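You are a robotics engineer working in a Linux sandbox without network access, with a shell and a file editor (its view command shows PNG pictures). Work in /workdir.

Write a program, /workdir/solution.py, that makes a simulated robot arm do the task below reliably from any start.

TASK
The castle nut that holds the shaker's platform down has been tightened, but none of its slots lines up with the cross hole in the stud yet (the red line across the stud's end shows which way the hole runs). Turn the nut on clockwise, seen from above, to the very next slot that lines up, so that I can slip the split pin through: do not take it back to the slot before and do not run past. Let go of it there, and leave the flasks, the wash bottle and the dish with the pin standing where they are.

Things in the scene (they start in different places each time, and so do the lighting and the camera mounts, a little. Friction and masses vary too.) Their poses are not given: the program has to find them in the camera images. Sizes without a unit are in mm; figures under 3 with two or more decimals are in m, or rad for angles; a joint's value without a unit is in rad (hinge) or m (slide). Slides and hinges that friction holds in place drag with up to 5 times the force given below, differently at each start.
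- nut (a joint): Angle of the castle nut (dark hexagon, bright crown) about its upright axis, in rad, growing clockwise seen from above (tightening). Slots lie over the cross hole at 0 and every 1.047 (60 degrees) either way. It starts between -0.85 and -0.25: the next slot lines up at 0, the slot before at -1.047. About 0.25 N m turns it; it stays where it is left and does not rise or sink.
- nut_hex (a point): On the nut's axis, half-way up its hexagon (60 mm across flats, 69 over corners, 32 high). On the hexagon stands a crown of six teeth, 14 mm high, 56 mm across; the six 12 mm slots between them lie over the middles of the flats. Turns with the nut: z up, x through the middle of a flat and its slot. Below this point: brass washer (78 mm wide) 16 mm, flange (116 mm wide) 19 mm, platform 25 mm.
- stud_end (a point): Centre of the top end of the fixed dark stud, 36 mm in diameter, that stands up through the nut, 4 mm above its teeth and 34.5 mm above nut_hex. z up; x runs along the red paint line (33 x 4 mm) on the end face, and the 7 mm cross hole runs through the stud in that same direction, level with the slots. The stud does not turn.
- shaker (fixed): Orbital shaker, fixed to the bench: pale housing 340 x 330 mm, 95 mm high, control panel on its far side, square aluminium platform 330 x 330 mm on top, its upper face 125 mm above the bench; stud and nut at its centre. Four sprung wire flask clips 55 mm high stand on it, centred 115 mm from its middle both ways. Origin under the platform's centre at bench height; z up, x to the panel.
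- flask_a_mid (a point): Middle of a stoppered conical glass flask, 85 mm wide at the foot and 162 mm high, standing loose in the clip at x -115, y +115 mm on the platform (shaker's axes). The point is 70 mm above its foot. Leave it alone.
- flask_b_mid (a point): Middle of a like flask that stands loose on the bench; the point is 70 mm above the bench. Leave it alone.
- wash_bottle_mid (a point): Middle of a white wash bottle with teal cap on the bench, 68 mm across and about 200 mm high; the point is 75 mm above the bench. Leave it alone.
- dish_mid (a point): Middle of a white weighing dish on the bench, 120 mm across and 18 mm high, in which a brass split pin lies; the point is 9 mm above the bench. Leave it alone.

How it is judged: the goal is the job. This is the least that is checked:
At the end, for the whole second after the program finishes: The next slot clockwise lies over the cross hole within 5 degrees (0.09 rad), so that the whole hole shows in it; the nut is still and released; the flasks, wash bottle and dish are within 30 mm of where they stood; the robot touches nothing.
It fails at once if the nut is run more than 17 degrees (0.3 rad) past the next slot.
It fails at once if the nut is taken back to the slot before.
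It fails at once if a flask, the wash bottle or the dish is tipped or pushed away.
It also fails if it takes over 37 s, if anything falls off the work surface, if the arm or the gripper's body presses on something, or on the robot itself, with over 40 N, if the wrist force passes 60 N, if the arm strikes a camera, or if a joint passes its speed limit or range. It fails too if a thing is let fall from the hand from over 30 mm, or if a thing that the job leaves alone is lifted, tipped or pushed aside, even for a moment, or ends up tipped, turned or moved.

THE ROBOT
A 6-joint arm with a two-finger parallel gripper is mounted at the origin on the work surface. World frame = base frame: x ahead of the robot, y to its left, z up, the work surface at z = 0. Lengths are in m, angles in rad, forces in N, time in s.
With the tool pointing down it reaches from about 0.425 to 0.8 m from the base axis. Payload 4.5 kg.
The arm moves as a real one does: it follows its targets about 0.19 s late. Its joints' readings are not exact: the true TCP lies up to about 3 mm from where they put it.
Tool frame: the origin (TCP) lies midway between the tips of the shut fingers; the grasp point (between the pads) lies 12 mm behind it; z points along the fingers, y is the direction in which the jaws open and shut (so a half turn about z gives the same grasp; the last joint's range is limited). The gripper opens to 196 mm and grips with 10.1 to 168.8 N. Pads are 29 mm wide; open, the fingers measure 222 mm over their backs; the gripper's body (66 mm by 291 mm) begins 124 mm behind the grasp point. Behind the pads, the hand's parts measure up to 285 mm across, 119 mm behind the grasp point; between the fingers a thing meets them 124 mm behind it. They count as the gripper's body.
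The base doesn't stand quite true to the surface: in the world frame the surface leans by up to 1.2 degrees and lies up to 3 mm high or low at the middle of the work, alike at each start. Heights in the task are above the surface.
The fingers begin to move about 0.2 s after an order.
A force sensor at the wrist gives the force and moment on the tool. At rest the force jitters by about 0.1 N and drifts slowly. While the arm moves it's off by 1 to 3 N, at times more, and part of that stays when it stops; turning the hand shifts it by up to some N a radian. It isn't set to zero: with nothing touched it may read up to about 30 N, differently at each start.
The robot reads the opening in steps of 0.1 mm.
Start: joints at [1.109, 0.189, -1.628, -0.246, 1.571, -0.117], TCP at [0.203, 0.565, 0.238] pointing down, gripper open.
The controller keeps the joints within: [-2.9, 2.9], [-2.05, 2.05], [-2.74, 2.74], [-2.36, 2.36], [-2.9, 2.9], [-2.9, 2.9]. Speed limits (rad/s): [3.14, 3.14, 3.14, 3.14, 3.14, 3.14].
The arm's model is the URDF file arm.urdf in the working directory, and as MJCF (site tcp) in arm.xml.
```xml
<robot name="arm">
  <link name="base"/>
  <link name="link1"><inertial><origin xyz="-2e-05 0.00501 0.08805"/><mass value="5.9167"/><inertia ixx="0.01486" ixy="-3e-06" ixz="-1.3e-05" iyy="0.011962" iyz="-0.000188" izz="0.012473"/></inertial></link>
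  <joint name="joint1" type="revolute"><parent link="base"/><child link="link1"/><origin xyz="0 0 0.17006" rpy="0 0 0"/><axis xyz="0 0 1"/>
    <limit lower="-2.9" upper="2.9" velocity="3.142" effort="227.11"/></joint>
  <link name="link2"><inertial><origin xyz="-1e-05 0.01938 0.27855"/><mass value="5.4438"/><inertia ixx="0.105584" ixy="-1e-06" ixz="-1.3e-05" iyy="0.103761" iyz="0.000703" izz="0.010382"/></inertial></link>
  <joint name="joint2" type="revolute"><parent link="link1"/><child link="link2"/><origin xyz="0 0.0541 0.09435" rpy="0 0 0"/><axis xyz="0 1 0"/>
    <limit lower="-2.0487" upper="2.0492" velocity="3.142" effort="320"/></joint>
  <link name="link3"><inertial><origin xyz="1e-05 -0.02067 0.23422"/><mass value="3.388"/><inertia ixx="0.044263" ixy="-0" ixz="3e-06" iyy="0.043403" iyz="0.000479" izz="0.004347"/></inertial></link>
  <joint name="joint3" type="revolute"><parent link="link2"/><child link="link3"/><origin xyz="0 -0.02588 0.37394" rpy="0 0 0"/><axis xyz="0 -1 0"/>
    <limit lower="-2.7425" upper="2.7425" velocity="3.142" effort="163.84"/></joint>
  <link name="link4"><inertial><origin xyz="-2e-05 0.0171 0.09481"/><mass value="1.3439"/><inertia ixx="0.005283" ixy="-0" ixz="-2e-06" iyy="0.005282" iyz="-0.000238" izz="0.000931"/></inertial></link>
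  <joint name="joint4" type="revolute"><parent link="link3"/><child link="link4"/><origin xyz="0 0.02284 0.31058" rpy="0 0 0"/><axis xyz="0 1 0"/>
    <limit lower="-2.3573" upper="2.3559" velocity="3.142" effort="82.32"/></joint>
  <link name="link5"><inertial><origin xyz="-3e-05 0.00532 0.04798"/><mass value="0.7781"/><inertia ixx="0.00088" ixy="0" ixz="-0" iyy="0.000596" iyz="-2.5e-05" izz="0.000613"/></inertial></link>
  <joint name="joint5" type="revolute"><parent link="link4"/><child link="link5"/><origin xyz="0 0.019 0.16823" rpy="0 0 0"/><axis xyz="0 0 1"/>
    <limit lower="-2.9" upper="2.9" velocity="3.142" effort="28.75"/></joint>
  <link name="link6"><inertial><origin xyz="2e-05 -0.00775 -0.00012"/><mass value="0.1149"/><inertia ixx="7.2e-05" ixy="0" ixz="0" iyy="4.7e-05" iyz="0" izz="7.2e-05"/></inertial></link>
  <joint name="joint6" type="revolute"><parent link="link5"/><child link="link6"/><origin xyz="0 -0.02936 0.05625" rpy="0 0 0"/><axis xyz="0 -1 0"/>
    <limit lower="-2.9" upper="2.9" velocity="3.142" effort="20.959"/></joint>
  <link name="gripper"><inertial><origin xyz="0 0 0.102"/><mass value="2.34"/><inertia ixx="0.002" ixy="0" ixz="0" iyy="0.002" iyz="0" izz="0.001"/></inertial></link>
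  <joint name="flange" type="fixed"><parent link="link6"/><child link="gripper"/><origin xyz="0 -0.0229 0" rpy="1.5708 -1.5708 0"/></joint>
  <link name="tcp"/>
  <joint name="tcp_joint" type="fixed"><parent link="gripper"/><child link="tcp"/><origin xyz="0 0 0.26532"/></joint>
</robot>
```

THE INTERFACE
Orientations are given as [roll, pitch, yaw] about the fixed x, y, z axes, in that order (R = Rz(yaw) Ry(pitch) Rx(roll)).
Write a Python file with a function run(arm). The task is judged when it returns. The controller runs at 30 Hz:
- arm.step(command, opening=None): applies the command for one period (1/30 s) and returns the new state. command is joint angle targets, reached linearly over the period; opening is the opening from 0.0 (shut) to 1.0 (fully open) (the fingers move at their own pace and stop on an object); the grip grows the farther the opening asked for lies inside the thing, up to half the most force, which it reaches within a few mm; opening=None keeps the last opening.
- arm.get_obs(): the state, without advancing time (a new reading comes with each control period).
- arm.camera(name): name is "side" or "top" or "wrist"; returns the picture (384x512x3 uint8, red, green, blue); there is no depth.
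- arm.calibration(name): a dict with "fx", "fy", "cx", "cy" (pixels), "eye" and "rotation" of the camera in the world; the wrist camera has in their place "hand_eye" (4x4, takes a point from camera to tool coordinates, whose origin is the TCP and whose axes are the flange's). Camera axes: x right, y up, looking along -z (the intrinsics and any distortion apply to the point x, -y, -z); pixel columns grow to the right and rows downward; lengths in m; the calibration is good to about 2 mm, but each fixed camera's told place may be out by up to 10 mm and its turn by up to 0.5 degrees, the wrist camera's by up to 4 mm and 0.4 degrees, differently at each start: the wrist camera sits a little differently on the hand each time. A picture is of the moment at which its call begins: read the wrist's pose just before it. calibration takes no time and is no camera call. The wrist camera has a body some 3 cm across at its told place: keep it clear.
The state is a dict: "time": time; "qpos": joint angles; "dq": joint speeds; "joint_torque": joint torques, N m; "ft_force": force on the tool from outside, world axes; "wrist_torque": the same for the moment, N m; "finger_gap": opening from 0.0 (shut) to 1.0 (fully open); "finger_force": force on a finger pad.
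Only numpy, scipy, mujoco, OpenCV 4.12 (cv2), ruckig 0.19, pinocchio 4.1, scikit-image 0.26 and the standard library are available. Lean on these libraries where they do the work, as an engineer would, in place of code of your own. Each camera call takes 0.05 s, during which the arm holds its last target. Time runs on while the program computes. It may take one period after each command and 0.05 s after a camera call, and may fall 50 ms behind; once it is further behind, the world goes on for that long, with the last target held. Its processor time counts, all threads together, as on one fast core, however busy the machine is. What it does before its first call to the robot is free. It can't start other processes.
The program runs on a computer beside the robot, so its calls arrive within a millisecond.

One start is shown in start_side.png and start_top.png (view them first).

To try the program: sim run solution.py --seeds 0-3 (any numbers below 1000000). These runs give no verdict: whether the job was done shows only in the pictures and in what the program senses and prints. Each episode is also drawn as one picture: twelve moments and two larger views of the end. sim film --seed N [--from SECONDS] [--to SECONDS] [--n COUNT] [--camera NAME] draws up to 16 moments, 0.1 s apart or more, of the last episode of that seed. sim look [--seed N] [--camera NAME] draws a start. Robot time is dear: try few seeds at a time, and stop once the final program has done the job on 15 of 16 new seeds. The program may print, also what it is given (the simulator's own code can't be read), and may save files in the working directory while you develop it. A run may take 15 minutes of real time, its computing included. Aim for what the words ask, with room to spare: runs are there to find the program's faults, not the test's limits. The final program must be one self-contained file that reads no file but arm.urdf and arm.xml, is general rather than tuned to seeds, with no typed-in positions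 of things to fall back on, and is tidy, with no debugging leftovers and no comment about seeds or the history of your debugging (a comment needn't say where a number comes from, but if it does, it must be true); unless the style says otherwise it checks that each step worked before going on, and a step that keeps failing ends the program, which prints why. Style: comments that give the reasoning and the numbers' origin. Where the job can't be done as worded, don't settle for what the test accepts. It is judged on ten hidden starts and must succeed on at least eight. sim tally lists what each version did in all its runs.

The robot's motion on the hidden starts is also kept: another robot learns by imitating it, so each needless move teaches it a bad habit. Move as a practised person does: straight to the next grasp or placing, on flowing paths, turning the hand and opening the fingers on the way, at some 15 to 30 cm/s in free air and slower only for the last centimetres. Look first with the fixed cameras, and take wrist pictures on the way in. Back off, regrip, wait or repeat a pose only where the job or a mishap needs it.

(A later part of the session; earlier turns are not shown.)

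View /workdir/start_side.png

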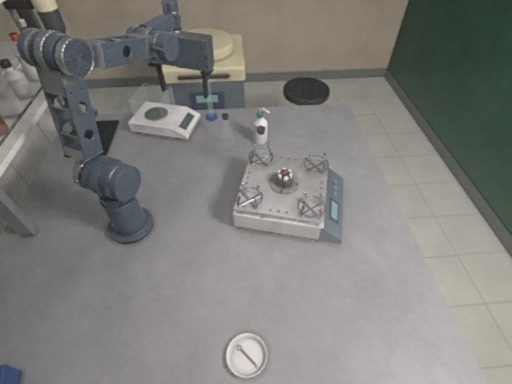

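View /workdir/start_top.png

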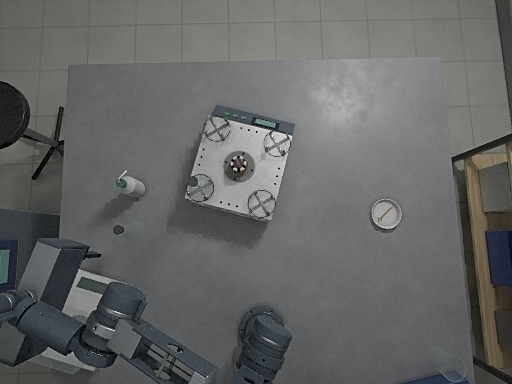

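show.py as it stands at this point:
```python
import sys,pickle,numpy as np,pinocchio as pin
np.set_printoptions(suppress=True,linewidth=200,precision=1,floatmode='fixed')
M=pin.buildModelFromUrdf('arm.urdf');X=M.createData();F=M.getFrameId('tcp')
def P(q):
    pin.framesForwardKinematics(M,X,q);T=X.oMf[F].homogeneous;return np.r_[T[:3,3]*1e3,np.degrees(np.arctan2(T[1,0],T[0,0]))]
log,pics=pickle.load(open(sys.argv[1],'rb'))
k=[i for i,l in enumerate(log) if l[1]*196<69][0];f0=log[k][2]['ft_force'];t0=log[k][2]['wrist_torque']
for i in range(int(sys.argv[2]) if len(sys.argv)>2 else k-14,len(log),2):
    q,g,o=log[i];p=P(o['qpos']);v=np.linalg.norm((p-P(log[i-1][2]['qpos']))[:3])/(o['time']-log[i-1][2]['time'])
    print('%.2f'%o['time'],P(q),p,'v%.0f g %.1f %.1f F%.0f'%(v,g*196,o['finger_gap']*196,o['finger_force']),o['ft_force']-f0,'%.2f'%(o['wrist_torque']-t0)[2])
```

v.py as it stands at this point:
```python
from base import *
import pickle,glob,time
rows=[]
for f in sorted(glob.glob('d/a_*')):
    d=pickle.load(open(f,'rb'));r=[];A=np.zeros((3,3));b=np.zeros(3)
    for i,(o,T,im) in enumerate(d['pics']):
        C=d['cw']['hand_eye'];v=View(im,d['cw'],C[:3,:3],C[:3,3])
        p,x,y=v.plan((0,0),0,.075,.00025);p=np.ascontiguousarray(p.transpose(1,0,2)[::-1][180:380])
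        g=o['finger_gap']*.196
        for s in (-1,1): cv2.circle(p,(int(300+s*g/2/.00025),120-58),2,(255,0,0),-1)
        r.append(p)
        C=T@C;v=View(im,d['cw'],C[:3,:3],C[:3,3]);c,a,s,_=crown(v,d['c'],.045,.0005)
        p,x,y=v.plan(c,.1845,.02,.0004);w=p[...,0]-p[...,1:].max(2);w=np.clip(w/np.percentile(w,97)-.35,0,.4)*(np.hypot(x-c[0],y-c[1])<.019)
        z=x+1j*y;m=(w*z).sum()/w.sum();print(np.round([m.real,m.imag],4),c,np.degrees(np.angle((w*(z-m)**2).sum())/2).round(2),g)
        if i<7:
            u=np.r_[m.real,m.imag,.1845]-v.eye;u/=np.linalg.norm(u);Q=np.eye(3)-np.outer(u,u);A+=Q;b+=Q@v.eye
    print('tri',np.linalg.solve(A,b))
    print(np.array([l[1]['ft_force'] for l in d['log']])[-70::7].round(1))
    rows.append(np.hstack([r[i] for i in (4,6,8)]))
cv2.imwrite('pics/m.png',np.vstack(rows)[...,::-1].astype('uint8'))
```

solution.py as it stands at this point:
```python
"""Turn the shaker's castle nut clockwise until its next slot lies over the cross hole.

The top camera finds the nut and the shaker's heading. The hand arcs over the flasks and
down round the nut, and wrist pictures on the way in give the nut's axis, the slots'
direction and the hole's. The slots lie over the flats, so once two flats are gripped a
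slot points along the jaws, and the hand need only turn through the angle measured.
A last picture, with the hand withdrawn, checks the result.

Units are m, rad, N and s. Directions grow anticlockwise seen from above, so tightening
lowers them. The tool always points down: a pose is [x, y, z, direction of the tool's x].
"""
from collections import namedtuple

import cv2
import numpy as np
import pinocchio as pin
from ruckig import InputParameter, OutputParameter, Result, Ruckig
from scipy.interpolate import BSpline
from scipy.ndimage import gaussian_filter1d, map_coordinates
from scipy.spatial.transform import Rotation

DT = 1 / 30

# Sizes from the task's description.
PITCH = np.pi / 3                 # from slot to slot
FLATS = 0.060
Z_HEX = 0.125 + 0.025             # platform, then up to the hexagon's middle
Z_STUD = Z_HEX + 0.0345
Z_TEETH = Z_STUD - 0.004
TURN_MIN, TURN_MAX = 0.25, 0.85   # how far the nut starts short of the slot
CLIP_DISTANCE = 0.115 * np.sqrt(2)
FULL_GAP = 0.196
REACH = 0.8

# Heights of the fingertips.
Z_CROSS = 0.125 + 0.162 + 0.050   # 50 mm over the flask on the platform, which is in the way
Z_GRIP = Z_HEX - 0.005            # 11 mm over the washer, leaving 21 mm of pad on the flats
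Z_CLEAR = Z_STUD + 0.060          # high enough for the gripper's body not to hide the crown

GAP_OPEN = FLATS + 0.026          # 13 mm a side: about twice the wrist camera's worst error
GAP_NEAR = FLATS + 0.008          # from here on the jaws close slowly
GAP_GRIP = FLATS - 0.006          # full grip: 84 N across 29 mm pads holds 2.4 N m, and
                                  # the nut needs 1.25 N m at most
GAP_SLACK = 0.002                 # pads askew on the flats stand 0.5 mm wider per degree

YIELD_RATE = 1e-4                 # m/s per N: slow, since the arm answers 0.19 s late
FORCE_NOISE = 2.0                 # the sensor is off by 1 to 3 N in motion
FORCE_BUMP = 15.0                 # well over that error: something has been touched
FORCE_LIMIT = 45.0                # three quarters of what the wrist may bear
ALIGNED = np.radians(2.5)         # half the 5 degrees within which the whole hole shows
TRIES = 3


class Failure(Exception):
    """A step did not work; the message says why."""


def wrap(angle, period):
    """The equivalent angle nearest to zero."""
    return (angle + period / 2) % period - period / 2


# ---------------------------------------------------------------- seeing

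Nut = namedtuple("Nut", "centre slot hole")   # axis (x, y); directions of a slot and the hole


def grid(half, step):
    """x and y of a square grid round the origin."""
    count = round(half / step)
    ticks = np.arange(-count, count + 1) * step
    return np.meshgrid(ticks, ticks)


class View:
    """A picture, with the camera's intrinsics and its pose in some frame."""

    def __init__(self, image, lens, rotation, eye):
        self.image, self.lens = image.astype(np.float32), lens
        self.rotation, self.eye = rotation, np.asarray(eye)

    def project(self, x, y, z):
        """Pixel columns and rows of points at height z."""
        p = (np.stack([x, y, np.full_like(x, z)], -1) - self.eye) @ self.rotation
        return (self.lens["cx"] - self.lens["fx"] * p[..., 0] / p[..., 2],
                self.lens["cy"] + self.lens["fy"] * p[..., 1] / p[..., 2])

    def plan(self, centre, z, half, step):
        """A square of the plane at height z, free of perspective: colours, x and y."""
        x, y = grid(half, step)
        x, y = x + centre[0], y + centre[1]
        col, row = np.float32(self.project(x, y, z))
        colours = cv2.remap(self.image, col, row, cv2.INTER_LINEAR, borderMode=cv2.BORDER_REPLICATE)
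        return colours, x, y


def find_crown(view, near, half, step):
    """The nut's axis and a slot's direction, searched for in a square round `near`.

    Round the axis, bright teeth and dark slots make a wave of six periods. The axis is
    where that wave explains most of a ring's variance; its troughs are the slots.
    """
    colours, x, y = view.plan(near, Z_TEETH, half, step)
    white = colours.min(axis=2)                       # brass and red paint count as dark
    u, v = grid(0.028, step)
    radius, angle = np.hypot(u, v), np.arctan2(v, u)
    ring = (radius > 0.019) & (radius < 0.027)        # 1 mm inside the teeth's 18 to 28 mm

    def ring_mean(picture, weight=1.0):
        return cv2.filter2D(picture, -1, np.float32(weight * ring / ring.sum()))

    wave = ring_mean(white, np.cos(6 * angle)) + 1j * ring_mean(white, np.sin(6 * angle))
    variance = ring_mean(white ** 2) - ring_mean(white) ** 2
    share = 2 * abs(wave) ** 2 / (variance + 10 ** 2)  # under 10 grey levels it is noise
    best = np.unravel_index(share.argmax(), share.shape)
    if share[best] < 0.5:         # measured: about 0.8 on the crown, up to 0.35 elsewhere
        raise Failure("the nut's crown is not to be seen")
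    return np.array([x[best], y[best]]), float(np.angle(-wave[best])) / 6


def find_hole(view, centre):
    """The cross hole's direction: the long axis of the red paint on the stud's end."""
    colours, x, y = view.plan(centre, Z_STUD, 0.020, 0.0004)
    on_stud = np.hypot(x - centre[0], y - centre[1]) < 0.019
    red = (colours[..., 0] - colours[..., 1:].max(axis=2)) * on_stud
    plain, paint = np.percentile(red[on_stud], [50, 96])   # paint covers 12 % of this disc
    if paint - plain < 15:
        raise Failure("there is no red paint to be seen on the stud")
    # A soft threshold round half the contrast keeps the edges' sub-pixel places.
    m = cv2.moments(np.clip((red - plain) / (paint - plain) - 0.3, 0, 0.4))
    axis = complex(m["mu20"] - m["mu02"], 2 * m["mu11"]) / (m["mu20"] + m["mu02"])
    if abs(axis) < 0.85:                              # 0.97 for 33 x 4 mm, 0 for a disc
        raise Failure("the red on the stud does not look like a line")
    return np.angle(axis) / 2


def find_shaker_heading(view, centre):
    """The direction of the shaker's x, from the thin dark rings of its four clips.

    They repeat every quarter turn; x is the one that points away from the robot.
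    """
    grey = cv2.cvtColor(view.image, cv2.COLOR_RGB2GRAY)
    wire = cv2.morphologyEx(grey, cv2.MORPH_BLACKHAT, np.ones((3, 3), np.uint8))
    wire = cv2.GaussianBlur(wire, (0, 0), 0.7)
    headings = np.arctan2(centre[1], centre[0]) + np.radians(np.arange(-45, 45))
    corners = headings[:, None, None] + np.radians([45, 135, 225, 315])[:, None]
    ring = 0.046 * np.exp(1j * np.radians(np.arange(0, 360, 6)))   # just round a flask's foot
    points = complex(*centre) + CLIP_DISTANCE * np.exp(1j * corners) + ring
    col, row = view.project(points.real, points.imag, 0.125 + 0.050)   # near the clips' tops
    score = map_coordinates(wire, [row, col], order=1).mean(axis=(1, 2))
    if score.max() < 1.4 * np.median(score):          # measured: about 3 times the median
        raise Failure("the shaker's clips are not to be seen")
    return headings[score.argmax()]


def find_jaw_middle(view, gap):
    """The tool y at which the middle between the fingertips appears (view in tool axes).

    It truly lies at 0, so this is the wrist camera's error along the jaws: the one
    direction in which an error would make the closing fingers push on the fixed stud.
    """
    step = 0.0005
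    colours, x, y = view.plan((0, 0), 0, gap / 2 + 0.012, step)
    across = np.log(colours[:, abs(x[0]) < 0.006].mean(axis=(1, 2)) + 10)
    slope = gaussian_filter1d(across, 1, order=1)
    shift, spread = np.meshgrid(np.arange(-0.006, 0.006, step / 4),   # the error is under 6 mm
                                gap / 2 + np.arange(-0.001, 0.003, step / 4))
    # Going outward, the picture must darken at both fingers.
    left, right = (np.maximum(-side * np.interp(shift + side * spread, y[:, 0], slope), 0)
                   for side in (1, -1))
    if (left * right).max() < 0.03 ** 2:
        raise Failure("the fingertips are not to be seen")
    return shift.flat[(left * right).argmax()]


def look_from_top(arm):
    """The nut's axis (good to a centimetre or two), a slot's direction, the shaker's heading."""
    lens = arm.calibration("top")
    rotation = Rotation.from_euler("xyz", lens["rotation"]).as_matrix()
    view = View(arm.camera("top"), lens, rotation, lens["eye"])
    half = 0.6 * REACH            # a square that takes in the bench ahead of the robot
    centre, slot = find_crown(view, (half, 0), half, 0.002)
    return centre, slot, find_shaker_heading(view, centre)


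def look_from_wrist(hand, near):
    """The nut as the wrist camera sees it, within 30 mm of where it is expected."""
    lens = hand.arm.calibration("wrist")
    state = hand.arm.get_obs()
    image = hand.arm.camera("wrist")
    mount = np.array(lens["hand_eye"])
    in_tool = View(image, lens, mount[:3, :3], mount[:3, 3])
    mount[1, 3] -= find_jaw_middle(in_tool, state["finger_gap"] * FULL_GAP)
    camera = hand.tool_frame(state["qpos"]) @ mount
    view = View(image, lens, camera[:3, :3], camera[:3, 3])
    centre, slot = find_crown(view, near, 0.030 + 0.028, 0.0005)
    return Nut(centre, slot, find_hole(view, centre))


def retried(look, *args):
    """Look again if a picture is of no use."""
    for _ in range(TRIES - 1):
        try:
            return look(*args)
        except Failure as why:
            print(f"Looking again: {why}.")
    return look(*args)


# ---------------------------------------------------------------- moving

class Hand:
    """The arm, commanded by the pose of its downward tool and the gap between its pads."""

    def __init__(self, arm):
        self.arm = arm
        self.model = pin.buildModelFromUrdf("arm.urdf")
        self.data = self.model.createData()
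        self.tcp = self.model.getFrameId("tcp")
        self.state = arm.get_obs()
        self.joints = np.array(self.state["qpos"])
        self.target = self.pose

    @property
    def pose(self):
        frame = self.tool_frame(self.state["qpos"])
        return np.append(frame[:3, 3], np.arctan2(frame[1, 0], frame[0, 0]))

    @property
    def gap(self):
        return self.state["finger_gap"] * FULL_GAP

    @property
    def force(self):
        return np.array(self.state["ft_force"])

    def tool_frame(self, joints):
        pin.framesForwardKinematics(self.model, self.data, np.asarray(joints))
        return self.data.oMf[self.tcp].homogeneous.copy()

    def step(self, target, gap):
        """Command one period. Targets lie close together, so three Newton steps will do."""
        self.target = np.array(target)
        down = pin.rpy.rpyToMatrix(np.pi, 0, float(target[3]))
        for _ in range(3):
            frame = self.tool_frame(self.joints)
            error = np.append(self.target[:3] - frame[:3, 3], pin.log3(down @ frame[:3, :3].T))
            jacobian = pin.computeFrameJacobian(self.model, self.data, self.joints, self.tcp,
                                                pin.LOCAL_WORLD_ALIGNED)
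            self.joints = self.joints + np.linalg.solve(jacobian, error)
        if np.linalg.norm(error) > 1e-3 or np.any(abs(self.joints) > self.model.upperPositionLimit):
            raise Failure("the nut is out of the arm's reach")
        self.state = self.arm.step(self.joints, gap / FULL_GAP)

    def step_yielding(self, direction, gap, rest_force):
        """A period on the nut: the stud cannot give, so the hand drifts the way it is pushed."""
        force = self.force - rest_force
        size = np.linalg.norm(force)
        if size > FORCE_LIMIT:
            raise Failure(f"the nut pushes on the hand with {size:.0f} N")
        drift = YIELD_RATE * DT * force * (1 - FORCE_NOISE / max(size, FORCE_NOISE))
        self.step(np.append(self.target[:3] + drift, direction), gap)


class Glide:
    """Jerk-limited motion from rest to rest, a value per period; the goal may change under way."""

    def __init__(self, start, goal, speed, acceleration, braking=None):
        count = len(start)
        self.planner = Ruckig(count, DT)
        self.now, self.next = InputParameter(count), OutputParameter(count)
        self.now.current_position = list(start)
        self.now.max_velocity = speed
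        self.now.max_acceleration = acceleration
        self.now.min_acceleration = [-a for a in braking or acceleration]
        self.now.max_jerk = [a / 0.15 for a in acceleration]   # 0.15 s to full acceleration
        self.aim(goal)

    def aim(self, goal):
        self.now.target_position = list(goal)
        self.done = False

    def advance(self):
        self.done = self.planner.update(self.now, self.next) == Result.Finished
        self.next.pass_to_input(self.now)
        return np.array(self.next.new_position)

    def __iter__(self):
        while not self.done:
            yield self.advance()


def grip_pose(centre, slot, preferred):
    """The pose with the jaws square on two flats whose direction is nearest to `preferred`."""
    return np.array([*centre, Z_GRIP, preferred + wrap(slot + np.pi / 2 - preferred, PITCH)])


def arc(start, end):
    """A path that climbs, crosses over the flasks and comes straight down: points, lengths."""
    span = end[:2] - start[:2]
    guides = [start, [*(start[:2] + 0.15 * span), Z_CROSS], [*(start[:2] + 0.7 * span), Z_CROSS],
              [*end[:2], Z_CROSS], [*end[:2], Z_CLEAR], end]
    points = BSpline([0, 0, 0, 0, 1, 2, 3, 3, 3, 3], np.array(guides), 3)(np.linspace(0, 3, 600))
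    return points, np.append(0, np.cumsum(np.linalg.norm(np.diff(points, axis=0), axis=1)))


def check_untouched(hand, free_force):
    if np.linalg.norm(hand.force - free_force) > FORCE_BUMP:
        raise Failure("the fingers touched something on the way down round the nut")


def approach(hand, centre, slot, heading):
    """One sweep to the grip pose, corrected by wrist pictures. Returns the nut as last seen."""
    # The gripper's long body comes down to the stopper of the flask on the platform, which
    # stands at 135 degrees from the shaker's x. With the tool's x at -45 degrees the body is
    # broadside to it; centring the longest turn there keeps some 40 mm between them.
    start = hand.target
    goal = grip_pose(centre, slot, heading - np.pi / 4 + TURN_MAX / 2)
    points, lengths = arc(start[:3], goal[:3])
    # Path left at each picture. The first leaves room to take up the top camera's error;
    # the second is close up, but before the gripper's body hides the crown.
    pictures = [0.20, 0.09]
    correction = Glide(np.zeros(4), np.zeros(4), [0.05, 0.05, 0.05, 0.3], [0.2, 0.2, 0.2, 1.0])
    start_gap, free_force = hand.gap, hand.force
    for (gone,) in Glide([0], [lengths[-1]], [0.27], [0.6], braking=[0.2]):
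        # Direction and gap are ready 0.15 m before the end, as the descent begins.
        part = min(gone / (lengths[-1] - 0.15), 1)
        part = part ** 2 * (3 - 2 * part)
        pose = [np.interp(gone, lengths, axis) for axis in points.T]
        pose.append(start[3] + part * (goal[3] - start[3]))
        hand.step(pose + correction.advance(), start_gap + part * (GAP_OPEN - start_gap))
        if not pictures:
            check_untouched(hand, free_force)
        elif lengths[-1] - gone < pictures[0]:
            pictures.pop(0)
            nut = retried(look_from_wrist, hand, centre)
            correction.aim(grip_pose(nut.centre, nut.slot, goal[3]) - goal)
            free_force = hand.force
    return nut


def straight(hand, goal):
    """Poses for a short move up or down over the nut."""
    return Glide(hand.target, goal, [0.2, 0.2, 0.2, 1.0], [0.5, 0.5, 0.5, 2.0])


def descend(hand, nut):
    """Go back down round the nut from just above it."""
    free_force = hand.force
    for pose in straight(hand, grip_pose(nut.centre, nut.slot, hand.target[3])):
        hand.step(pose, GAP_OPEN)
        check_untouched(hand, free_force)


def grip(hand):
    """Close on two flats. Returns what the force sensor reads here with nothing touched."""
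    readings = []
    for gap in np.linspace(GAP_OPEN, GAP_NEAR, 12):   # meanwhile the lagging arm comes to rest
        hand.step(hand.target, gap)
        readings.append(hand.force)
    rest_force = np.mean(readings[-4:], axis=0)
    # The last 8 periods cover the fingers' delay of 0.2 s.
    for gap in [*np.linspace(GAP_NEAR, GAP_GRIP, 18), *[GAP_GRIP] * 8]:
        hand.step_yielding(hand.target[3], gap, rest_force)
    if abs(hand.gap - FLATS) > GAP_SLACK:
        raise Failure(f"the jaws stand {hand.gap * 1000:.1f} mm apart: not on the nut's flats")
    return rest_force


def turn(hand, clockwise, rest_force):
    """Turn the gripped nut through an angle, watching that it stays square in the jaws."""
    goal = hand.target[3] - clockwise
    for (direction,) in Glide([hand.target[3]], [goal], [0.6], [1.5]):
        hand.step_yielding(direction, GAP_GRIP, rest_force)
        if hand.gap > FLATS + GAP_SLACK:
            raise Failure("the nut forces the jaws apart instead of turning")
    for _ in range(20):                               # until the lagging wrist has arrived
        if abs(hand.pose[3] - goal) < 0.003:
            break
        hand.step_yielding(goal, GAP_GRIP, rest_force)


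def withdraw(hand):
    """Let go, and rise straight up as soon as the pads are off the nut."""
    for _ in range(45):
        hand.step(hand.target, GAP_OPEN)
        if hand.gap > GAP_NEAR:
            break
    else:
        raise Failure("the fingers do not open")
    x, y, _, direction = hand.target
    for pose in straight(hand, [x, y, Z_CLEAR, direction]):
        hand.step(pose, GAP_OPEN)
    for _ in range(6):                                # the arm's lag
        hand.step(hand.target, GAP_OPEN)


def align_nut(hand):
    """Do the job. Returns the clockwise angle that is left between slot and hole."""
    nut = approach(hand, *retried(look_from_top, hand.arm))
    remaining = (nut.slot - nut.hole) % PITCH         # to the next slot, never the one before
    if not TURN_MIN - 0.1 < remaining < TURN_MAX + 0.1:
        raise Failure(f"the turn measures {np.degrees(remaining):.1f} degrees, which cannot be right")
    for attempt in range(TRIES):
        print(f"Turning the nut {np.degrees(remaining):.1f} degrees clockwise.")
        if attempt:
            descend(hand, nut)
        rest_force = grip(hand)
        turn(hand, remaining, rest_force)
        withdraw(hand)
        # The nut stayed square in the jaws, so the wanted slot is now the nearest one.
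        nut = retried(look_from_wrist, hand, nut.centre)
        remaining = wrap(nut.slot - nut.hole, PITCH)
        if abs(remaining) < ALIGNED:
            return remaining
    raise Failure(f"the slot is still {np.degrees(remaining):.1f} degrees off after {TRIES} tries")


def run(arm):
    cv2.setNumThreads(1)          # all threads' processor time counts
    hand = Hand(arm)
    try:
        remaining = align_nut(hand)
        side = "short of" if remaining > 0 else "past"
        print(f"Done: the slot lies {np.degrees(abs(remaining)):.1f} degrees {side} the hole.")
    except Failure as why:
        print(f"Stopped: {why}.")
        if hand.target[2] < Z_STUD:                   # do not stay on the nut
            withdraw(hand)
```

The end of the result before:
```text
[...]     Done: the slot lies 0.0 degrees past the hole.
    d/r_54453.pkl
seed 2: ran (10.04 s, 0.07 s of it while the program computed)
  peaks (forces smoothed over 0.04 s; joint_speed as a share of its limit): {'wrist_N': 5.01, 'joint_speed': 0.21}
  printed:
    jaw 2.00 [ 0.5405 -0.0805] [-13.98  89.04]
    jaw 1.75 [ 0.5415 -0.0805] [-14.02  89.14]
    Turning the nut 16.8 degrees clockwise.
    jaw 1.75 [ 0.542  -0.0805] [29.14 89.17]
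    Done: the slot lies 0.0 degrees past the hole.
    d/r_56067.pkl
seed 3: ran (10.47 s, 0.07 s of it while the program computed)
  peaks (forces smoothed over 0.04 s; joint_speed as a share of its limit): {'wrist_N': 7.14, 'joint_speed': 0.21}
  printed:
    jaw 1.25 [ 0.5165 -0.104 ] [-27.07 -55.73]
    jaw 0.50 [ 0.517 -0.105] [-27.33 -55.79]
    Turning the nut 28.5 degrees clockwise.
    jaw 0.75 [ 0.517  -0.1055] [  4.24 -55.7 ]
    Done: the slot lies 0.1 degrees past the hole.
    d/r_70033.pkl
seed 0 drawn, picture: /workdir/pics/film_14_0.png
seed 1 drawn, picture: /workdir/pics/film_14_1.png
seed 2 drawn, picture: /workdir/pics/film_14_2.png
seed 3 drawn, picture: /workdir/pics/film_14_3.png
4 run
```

```bash
cd /workdir; cat > stress.py <<'E'
from solution import *
import pickle,glob
rng=np.random.default_rng(0)
class A:
    def __init__(s,p,f): s.p,s.f=p,f
    def get_obs(s): return s.p[1]
    def calibration(s,n): return s.p[3]
    def camera(s,n): return np.clip(s.f(s.p[2].astype(float)),0,255).astype('uint8')
F=dict(dark=lambda i:i*.45,bright=lambda i:i*1.9,noise=lambda i:i+rng.normal(0,8,i.shape),blur=lambda i:cv2.GaussianBlur(i,(0,0),.8),warm=lambda i:i*[1.2,1,.8],cold=lambda i:i*[.8,1,1.2])
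P=[p for f in glob.glob('d/r_*') for p in pickle.load(open(f,'rb'))[1]]
for k,f in F.items():
    et=[];ew=[];bad=[]
    for p in P:
        try:
            if p[0]=='top':
                a=look_from_top(A(p,lambda i:i));c=a[0];b=look_from_top(A(p,f));E=et
            else:
                a=look_from_wrist(Hand(A(p,lambda i:i)),c);b=look_from_wrist(Hand(A(p,f)),c);E=ew
            E.append([np.linalg.norm(a[0]-b[0])*1e3,*np.degrees(abs(wrap(np.subtract(a[1:],b[1:]),PITCH)))])
        except Failure as e: bad.append((p[0],str(e)))
    print(k,np.max(et or [0],0).round(2),np.max(ew,0).round(2),bad)
im=[cv2.resize(p[2][130:250,180:345],None,fx=2,fy=2) for p in P if p[0]=='wrist']
cv2.imwrite('pics/m.png',np.hstack([np.vstack(im[i:i+3]) for i in range(0,15,3)])[...,::-1])
E
python3 stress.py
cat solution.py rec.txt > dev.py; cat >> dev.py <<'E'
_g=find_jaw_middle;_t=turn
def find_jaw_middle(*a): return _g(*a)+.0025
def turn(h,a,f): _t(h,a-.12 if a>.2 else a,f)
E
sim run dev.py --seeds 4; python3 show.py $(ls -t d/r_*|head -1) | head -50
```

View /workdir/pics/m.png

```text
dark [0.   0.01 0.  ] [0.5  0.01 0.07] []
bright [0.   0.17 1.  ] [0.71 0.09 0.59] [('wrist', 'the red on the stud does not look like a line'), ('wrist', 'the red on the stud does not look like a line'), ('wrist', 'the red on the stud does not look like a line')]
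noise [0.   0.12 0.  ] [0.5  0.08 1.28] []
blur [0.   0.08 0.  ] [0.71 0.05 0.04] []
warm [0.   0.01 0.  ] [0.   0.   0.16] []
seed 4: ran (15.69 s, 0.07 s of it while the program computed)
  peaks (forces smoothed over 0.04 s; joint_speed as a share of its limit): {'wrist_N': 30.71, 'joint_speed': 0.19}
  printed:
    jaw 0.25 [0.6455 0.0075] [ 21.42 -70.57]
    jaw 1.00 [0.6475 0.007 ] [ 21.38 -70.24]
    Turning the nut 31.6 degrees clockwise.
    jaw 1.25 [0.6485 0.0055] [ -3.23 -70.15]
    Turning the nut 6.9 degrees clockwise.
    jaw 1.13 [0.6485 0.0045] [ -9.54 -70.2 ]
    Done: the slot lies 0.7 degrees short of the hole.
    d/r_20372.pkl
seed 4 drawn, picture: /workdir/pics/film_15_4.png
1 run
4.42 [647.5   7.0 145.1  -8.6] [647.7   6.8 150.7  -8.6] v46 g 86.0 86.0 F0 [ 0.2 -0.5 -0.5] 0.01
4.49 [647.5   7.0 145.0  -8.6] [647.6   6.8 148.4  -8.6] v31 g 86.0 86.0 F0 [-0.3 -0.0 -1.0] 0.02
4.56 [647.5   7.0 145.0  -8.6] [647.6   6.8 146.8  -8.6] v21 g 84.4 86.0 F0 [-0.1  0.5 -1.0] 0.02
4.62 [647.5   7.0 145.0  -8.6] [647.6   6.8 146.1  -8.6] v9 g 81.1 86.0 F0 [ 0.0 -0.0 -0.3] 0.00
4.69 [647.5   7.0 145.0  -8.6] [647.6   6.8 145.7  -8.6] v6 g 77.8 86.0 F0 [ 0.1 -0.1 -0.2] 0.01
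4.76 [647.5   7.0 145.0  -8.6] [647.6   6.8 145.5  -8.6] v3 g 74.5 85.2 F0 [ 0.1 -0.2  0.1] 0.02
4.83 [647.5   7.0 145.0  -8.6] [647.6   6.8 145.3  -8.6] v2 g 71.3 82.5 F0 [ 0.1 -0.2  0.1] 0.02
4.89 [647.5   7.0 145.0  -8.6] [647.6   6.8 145.2  -8.6] v1 g 68.0 79.3 F0 [0.0 0.0 0.0] 0.00
4.96 [647.5   7.0 145.0  -8.6] [647.6   6.8 145.1  -8.6] v2 g 67.2 76.2 F0 [-0.2  0.0  0.0] 0.02
5.03 [647.5   7.0 145.0  -8.6] [647.5   6.8 145.1  -8.6] v1 g 65.5 72.9 F0 [-0.1  0.0 -0.1] 0.01
5.09 [647.5   7.0 145.0  -8.6] [647.5   6.8 145.1  -8.6] v1 g 63.9 69.6 F0 [-0.1  0.1 -0.1] 0.01
5.16 [647.5   7.0 145.0  -8.6] [647.5   6.8 145.1  -8.6] v1 g 62.2 68.0 F0 [ 0.0 -0.0 -0.1] 0.02
5.22 [647.5   7.0 145.0  -8.6] [647.5   6.8 145.0  -8.6] v1 g 60.6 66.4 F0 [ 0.1 -0.0 -0.1] 0.02
5.29 [647.5   7.0 145.0  -8.6] [647.5   6.6 145.0  -8.6] v6 g 58.9 64.7 F1 [-0.6 -3.5 -0.0] -0.01
5.36 [647.5   7.0 145.0  -8.6] [647.4   5.8 145.0  -8.6] v13 g 57.3 63.1 F3 [-0.2 -5.5 -1.3] 0.00
5.42 [647.5   7.0 145.0  -8.6] [647.3   5.0 144.8  -8.6] v12 g 55.6 61.4 F4 [-1.1 -8.6 -1.0] -0.04
5.49 [647.5   6.9 145.0  -8.6] [647.2   4.2 144.8  -8.7] v12 g 54.0 59.9 F11 [ -1.2 -10.3  -0.8] -0.10
5.56 [647.5   6.9 145.0  -8.6] [647.1   4.2 144.8  -8.7] v1 g 54.0 59.7 F84 [-2.0 -9.0 -0.3] -0.22
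5.62 [647.5   6.8 145.0  -8.6] [647.1   4.2 144.8  -8.7] v1 g 54.0 59.7 F84 [-2.0 -8.8 -0.2] -0.22
5.69 [647.5   6.8 145.0  -8.6] [647.2   4.2 144.8  -8.7] v1 g 54.0 59.7 F84 [-1.8 -8.6 -0.1] -0.20
5.76 [647.5   6.7 145.0  -8.6] [647.1   4.2 144.8  -8.7] v1 g 54.0 59.7 F84 [-1.9 -8.4  0.1] -0.20
5.83 [647.4   6.7 145.0  -8.6] [647.2   4.2 144.9  -8.7] v1 g 54.0 59.7 F84 [-1.9 -8.3  0.5] -0.17
5.89 [647.4   6.6 145.0  -8.8] [647.1   4.2 144.8  -8.7] v2 g 54.0 59.7 F84 [-2.0 -8.2  0.6] -0.14
5.96 [647.4   6.6 145.0  -9.4] [647.1   4.2 144.8  -8.7] v1 g 54.0 59.7 F84 [-2.2 -7.9  1.0] -0.10
6.03 [647.4   6.6 145.0 -10.3] [647.1   4.2 144.8  -8.7] v1 g 54.0 59.7 F84 [-2.1 -8.4  1.1] 0.53
6.09 [647.4   6.5 145.0 -11.6] [647.2   4.2 144.8  -9.1] v1 g 54.0 59.7 F84 [-2.3 -8.6  1.4] 0.53
6.16 [647.4   6.5 145.0 -13.2] [647.1   4.1 144.8  -9.9] v1 g 54.0 59.7 F84 [-3.0 -9.0  1.4] 0.55
6.22 [647.4   6.4 145.0 -15.3] [647.1   4.1 144.8 -10.9] v1 g 54.0 59.7 F84 [-3.6 -8.7  3.3] 0.55
6.29 [647.3   6.4 145.0 -17.5] [647.1   4.0 144.8 -12.3] v2 g 54.0 59.7 F84 [-6.2 -9.4  5.0] 0.56
6.36 [647.3   6.3 145.1 -19.8] [647.1   3.9 144.8 -14.0] v1 g 54.0 59.7 F84 [-8.5 -9.4  6.6] 0.57
6.42 [647.3   6.3 145.1 -22.1] [647.1   3.8 144.8 -15.9] v2 g 54.0 59.7 F84 [-9.8 -9.1  8.0] 0.58
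6.49 [647.2   6.2 145.1 -24.4] [647.1   3.7 144.8 -18.0] v2 g 54.0 59.7 F84 [-12.5  -8.7  11.6] 0.58
6.56 [647.1   6.2 145.2 -26.6] [647.0   3.6 144.8 -20.2] v3 g 54.0 59.7 F84 [-14.6  -8.4  14.4] 0.58
6.62 [647.0   6.1 145.3 -28.7] [647.0   3.4 144.8 -22.5] v2 g 54.0 59.7 F84 [-13.4  -8.7  12.9] 0.60
6.69 [646.9   6.1 145.4 -30.3] [646.9   3.4 144.8 -24.7] v2 g 54.0 59.7 F84 [-12.1  -9.3  11.6] 0.61
6.76 [646.9   6.0 145.4 -31.7] [646.9   3.2 144.8 -26.7] v1 g 54.0 59.7 F84 [-10.9  -8.5  10.3] 0.61
6.83 [646.8   6.0 145.5 -32.6] [646.8   3.1 144.8 -28.5] v3 g 54.0 59.7 F84 [-9.2 -8.6  9.6] 0.63
6.89 [646.8   5.9 145.6 -33.1] [646.8   3.1 144.8 -30.1] v1 g 54.0 59.7 F84 [-7.4 -8.5  8.7] 0.62
6.96 [646.7   5.9 145.6 -33.3] [646.7   3.0 144.8 -31.2] v1 g 54.0 59.7 F84 [-5.8 -9.1  7.9] 0.63
7.03 [646.7   5.8 145.6 -33.4] [646.7   3.0 144.8 -32.1] v1 g 54.0 59.7 F84 [-4.9 -8.7  6.6] 0.64
7.09 [646.7   5.8 145.7 -33.4] [646.7   2.9 144.8 -32.6] v1 g 54.0 59.7 F84 [-3.8 -8.7  5.4] 0.64
7.16 [646.6   5.7 145.7 -33.4] [646.6   2.9 144.8 -32.9] v0 g 54.0 59.7 F84 [-2.7 -8.4  4.7] 0.63
7.22 [646.6   5.7 145.7 -33.4] [646.6   2.9 144.8 -33.1] v1 g 54.0 59.7 F84 [-1.8 -8.0  4.0] 0.63
7.29 [646.6   5.6 145.8 -33.4] [646.6   2.9 144.8 -33.1] v1 g 54.0 59.7 F84 [-0.8 -7.7  3.5] 0.64
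7.36 [646.6   5.6 145.8 -33.4] [646.6   2.9 144.8 -33.2] v2 g 54.0 59.7 F84 [-0.4 -7.3  3.0] 0.63
7.42 [646.6   5.6 145.8 -33.4] [646.6   2.9 144.8 -33.2] v1 g 54.0 59.7 F84 [-0.1 -7.0  2.7] 0.62
7.49 [646.6   5.6 145.8 -33.4] [646.6   2.9 144.8 -33.2] v0 g 86.0 59.7 F84 [ 0.1 -6.8  2.5] 0.62
7.56 [646.6   5.6 145.8 -33.4] [646.6   2.9 144.8 -33.2] v1 g 86.0 59.7 F84 [ 0.2 -6.6  2.4] 0.63
7.62 [646.6   5.6 145.8 -33.4] [646.6   2.9 144.8 -33.2] v2 g 86.0 59.7 F84 [ 0.3 -6.7  2.3] 0.63
7.69 [646.6   5.6 145.8 -33.4] [646.7   5.2 144.7 -33.3] v39 g 86.0 67.1 F0 [0.4 1.5 0.4] 0.11
Traceback (most recent call last):
  File "/workdir/stress.py", line 21, in <module>
    print(k,np.max(et or [0],0).round(2),np.max(ew,0).round(2),bad)
                                         ~~~~~~^^^^^^
ValueError: zero-size array to reduction operation maximum which has no identity
```

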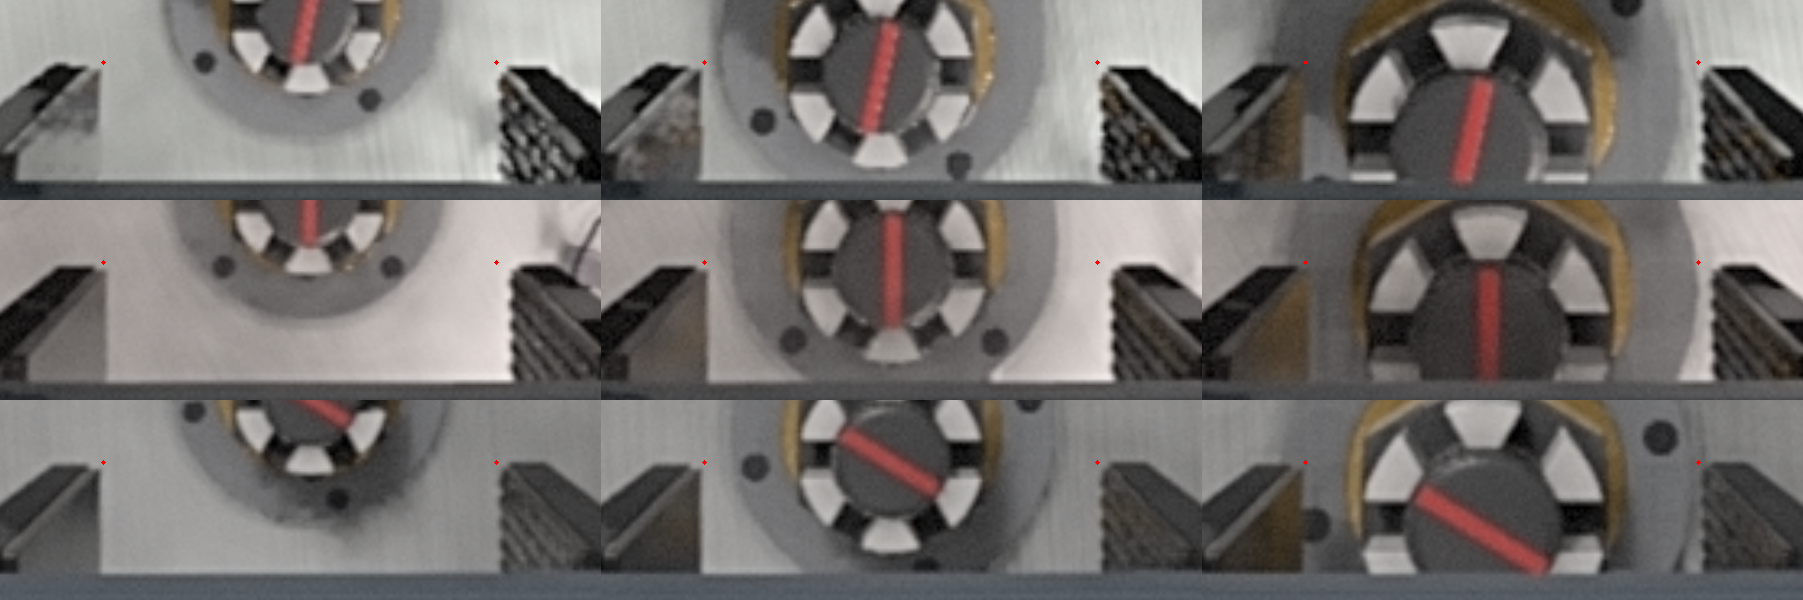

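```bash
cd /workdir; python3 - <<'E'
s=open('solution.py').read()
a=s.index("    red = (colours[..., 0]");b=s.index("    axis = complex")
s=s[:a]+'''    red, rest = colours[..., 0], colours[..., 1:].mean(axis=2) + 1
    tint = np.median((red / rest)[on_stud])           # the light's: most of the stud is grey
    excess = (red - tint * rest) * on_stud
    paint = np.percentile(excess[on_stud], 96)        # paint covers 12 % of this disc
    if paint < 10:
        raise Failure("there is no red paint to be seen on the stud")
    # A soft threshold round half the contrast keeps the edges' sub-pixel places; all but
    # the largest patch is glints and noise.
    weight = np.clip(excess / paint - 0.3, 0, 0.4)
    patches, _ = label(weight)
    m = cv2.moments(weight * (patches == np.bincount(patches.flat, weight.flat).argmax()))
'''+s[b:]
s=s.replace("gaussian_filter1d, map","gaussian_filter1d, label, map")
s=s.replace('''        raise Failure("the fingertips are not to be seen")
''','''        print("The fingertips do not stand out: taking the camera's calibration as told.")
        return 0.0
''')
open('solution.py','w').write(s)
E
python3 stress.py; python3 show.py d/r_20372.pkl 290 | head -60
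```

View /workdir/pics/m.png

```text
dark [0.   0.01 0.  ] [0.71 0.08 0.08] []
bright [0.   0.17 1.  ] [0.71 0.09 0.59] [('wrist', 'the red on the stud does not look like a line'), ('wrist', 'the red on the stud does not look like a line'), ('wrist', 'the red on the stud does not look like a line'), ('wrist', 'the red on the stud does not look like a line')]
noise [0.   0.12 0.  ] [0.5  0.08 1.44] []
blur [0.   0.08 0.  ] [3.   0.05 0.02] []
warm [0.   0.01 0.  ] [0.   0.   0.02] []
cold [0.   0.03 0.  ] [0.5  0.05 0.03] []
9.97 [648.3   5.5 146.0 -33.2] [648.0   5.5 161.3 -33.3] v117 g 86.0 86.0 F0 [-0.6 -1.1 -0.2] 0.11
10.04 [648.4   5.5 145.1 -33.2] [647.9   5.5 154.9 -33.3] v86 g 86.0 86.0 F0 [-1.6 -0.7 -2.1] 0.12
10.11 [648.5   5.5 145.0 -33.2] [648.1   5.4 150.7 -33.3] v56 g 86.0 86.0 F0 [-0.6 -0.1 -1.5] 0.12
10.18 [648.5   5.5 145.0 -33.2] [648.2   5.4 148.1 -33.3] v33 g 84.4 86.0 F0 [-0.2 -0.3 -0.3] 0.12
10.24 [648.5   5.5 145.0 -33.2] [648.5   5.5 146.8 -33.3] v16 g 81.1 86.0 F0 [ 0.2  0.5 -0.5] 0.11
10.31 [648.5   5.5 145.0 -33.2] [648.6   5.4 146.2 -33.3] v7 g 77.8 86.0 F0 [ 0.0 -0.2 -0.2] 0.12
10.38 [648.5   5.5 145.0 -33.2] [648.6   5.4 145.8 -33.2] v6 g 74.5 85.2 F0 [-0.1 -0.1 -0.2] 0.11
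10.44 [648.5   5.5 145.0 -33.2] [648.6   5.4 145.5 -33.2] v3 g 71.3 82.5 F0 [-0.2 -0.1 -0.0] 0.11
10.51 [648.5   5.5 145.0 -33.2] [648.6   5.4 145.4 -33.2] v2 g 68.0 79.3 F0 [-0.3 -0.2 -0.1] 0.12
10.57 [648.5   5.5 145.0 -33.2] [648.6   5.4 145.2 -33.2] v2 g 67.2 76.2 F0 [-0.2 -0.2  0.1] 0.11
10.64 [648.5   5.5 145.0 -33.2] [648.6   5.4 145.2 -33.2] v1 g 65.5 72.9 F0 [-0.1 -0.2  0.1] 0.12
10.71 [648.5   5.5 145.0 -33.2] [648.6   5.4 145.1 -33.2] v1 g 63.9 69.6 F0 [-0.1 -0.1  0.1] 0.11
10.78 [648.5   5.5 145.0 -33.2] [648.5   5.4 145.1 -33.2] v2 g 62.2 68.0 F0 [-0.1 -0.2  0.0] 0.12
10.84 [648.5   5.5 145.0 -33.2] [648.5   5.4 145.1 -33.2] v1 g 60.6 66.4 F0 [-0.1 -0.2  0.1] 0.12
10.91 [648.5   5.5 145.0 -33.2] [648.3   4.9 144.9 -33.2] v12 g 58.9 64.7 F3 [-6.7 -3.7  4.1] -0.07
10.97 [648.4   5.5 145.0 -33.2] [648.0   4.2 144.7 -33.2] v13 g 57.3 63.2 F6 [-11.7  -5.8   7.6] -0.18
11.04 [648.4   5.4 145.1 -33.2] [647.7   3.4 144.5 -33.2] v12 g 55.6 61.6 F8 [-17.0  -8.1  11.5] -0.25
11.11 [648.3   5.4 145.2 -33.2] [647.5   2.6 144.4 -33.3] v13 g 54.0 59.9 F10 [-22.1 -10.0  15.7] -0.22
11.18 [648.1   5.3 145.3 -33.2] [647.4   2.5 144.4 -33.3] v1 g 54.0 59.7 F84 [-23.0  -8.5  17.5] -0.21
11.24 [648.0   5.3 145.4 -33.2] [647.4   2.5 144.4 -33.3] v1 g 54.0 59.7 F84 [-19.1  -8.2  14.6] -0.17
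11.31 [647.9   5.2 145.5 -33.2] [647.4   2.5 144.4 -33.3] v1 g 54.0 59.7 F84 [-14.6  -8.0  11.4] -0.15
11.38 [647.8   5.2 145.5 -33.2] [647.3   2.5 144.4 -33.3] v1 g 54.0 59.7 F84 [-10.8  -8.1   8.7] -0.08
11.44 [647.7   5.1 145.6 -33.3] [647.3   2.5 144.4 -33.3] v2 g 54.0 59.7 F84 [-7.3 -8.1  6.4] -0.04
11.51 [647.7   5.1 145.6 -33.5] [647.3   2.5 144.4 -33.3] v1 g 54.0 59.7 F84 [-5.4 -7.9  4.8] -0.01
11.57 [647.7   5.0 145.6 -34.0] [647.3   2.5 144.4 -33.3] v1 g 54.0 59.7 F84 [-4.1 -7.9  3.6] 0.06
11.64 [647.7   5.0 145.6 -34.9] [647.3   2.5 144.4 -33.3] v1 g 54.0 59.7 F84 [-2.7 -8.3  2.6] 0.65
11.71 [647.6   5.0 145.7 -36.0] [647.3   2.5 144.4 -33.7] v1 g 54.0 59.7 F84 [-2.3 -8.1  2.5] 0.64
11.78 [647.6   4.9 145.7 -37.3] [647.3   2.4 144.4 -34.4] v1 g 54.0 59.7 F84 [-2.4 -8.5  2.3] 0.65
11.84 [647.6   4.9 145.7 -38.4] [647.2   2.4 144.4 -35.3] v2 g 54.0 59.7 F84 [-3.4 -9.0  3.0] 0.65
11.91 [647.6   4.8 145.7 -39.4] [647.2   2.3 144.4 -36.3] v3 g 54.0 59.7 F84 [-4.6 -9.2  3.8] 0.66
11.97 [647.6   4.8 145.7 -39.9] [647.2   2.3 144.4 -37.4] v3 g 54.0 59.7 F84 [-3.8 -8.9  3.9] 0.67
12.04 [647.6   4.7 145.8 -40.1] [647.1   2.2 144.4 -38.3] v1 g 54.0 59.7 F84 [-4.9 -9.2  3.8] 0.66
12.11 [647.5   4.7 145.8 -40.2] [647.1   2.2 144.4 -39.0] v0 g 54.0 59.7 F84 [-4.7 -8.8  3.6] 0.67
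12.18 [647.5   4.6 145.8 -40.2] [647.1   2.2 144.4 -39.4] v1 g 54.0 59.7 F84 [-4.5 -8.2  3.6] 0.67
12.24 [647.5   4.6 145.8 -40.2] [647.1   2.2 144.4 -39.7] v1 g 54.0 59.7 F84 [-3.4 -7.7  2.7] 0.67
12.31 [647.5   4.6 145.8 -40.2] [647.0   2.2 144.4 -39.8] v1 g 54.0 59.7 F84 [-3.0 -7.8  2.3] 0.67
12.38 [647.5   4.5 145.8 -40.2] [647.0   2.2 144.4 -39.9] v2 g 54.0 59.7 F84 [-2.2 -7.5  2.1] 0.67
12.44 [647.5   4.5 145.8 -40.2] [647.1   2.2 144.5 -39.9] v1 g 54.0 59.7 F84 [-1.7 -7.1  1.6] 0.66
12.51 [647.5   4.5 145.9 -40.2] [647.0   2.1 144.4 -40.0] v0 g 54.0 59.7 F84 [-1.1 -7.0  1.3] 0.66
12.57 [647.4   4.4 145.9 -40.2] [647.1   2.1 144.5 -40.0] v3 g 54.0 59.7 F84 [-0.7 -6.8  1.0] 0.66
12.64 [647.4   4.4 145.9 -40.2] [647.0   2.1 144.4 -40.0] v1 g 54.0 59.7 F84 [-0.8 -6.7  0.9] 0.66
12.71 [647.4   4.4 145.9 -40.2] [647.0   2.1 144.5 -40.0] v1 g 54.0 59.7 F84 [-0.6 -6.5  0.7] 0.66
12.78 [647.4   4.3 145.9 -40.2] [647.0   2.1 144.5 -40.0] v1 g 54.0 59.7 F84 [-0.5 -6.4  0.7] 0.67
12.84 [647.4   4.3 145.9 -40.2] [647.0   2.1 144.4 -40.0] v1 g 86.0 59.7 F84 [-0.4 -6.4  0.7] 0.66
12.91 [647.4   4.3 145.9 -40.2] [647.0   2.1 144.4 -40.0] v1 g 86.0 59.7 F84 [-0.4 -6.3  0.7] 0.66
12.97 [647.4   4.3 145.9 -40.2] [647.0   2.1 144.5 -40.0] v1 g 86.0 59.7 F84 [-0.4 -6.3  0.7] 0.66
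13.04 [647.4   4.3 145.9 -40.2] [647.3   4.4 144.5 -40.1] v37 g 86.0 67.1 F0 [ 0.3  1.2 -0.1] 0.13
13.11 [647.4   4.3 145.9 -40.2] [647.3   4.7 144.7 -40.1] v3 g 86.0 79.4 F0 [ 0.0 -0.0 -0.3] 0.14
13.18 [647.4   4.3 146.4 -40.2] [647.4   4.7 145.0 -40.1] v4 g 86.0 84.4 F0 [ 0.2  0.0 -0.3] 0.14
13.24 [647.4   4.3 148.4 -40.2] [647.5   4.7 145.4 -40.1] v5 g 86.0 85.6 F0 [-0.0  0.3 -0.2] 0.14
13.31 [647.4   4.3 152.6 -40.2] [647.1   4.8 145.8 -40.1] v10 g 86.0 85.9 F0 [-0.3  0.3 -0.3] 0.14
13.38 [647.4   4.3 159.0 -40.2] [646.9   4.8 147.2 -40.1] v27 g 86.0 85.9 F0 [-0.4  0.5 -0.8] 0.14
13.44 [647.4   4.3 167.6 -40.2] [646.9   4.8 150.5 -40.1] v59 g 86.0 86.0 F0 [ 0.5  0.4 -0.4] 0.14
13.51 [647.4   4.3 178.3 -40.2] [647.1   4.7 155.8 -40.1] v86 g 86.0 86.0 F0 [-0.5  0.1 -0.9] 0.15
13.57 [647.4   4.3 190.4 -40.2] [647.3   4.7 163.1 -40.1] v115 g 86.0 86.0 F0 [-0.5  0.4 -1.8] 0.14
13.64 [647.4   4.3 202.9 -40.2] [647.4   4.7 172.1 -40.1] v142 g 86.0 86.0 F0 [-1.0  0.8 -1.5] 0.15
13.71 [647.4   4.3 214.7 -40.2] [647.6   4.7 182.7 -40.1] v164 g 86.0 86.0 F0 [-0.8  0.2 -0.9] 0.15
13.78 [647.4   4.3 225.0 -40.2] [647.8   4.7 194.1 -40.1] v174 g 86.0 86.0 F0 [-0.9 -0.4 -0.8] 0.16
13.84 [647.4   4.3 233.1 -40.2] [648.0   4.7 205.6 -40.1] v171 g 86.0 86.0 F0 [ 1.0 -0.5  0.8] 0.14
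13.91 [647.4   4.3 239.0 -40.2] [648.1   4.7 216.2 -40.1] v154 g 86.0 86.0 F0 [-0.0  0.5 -0.2] 0.15
```

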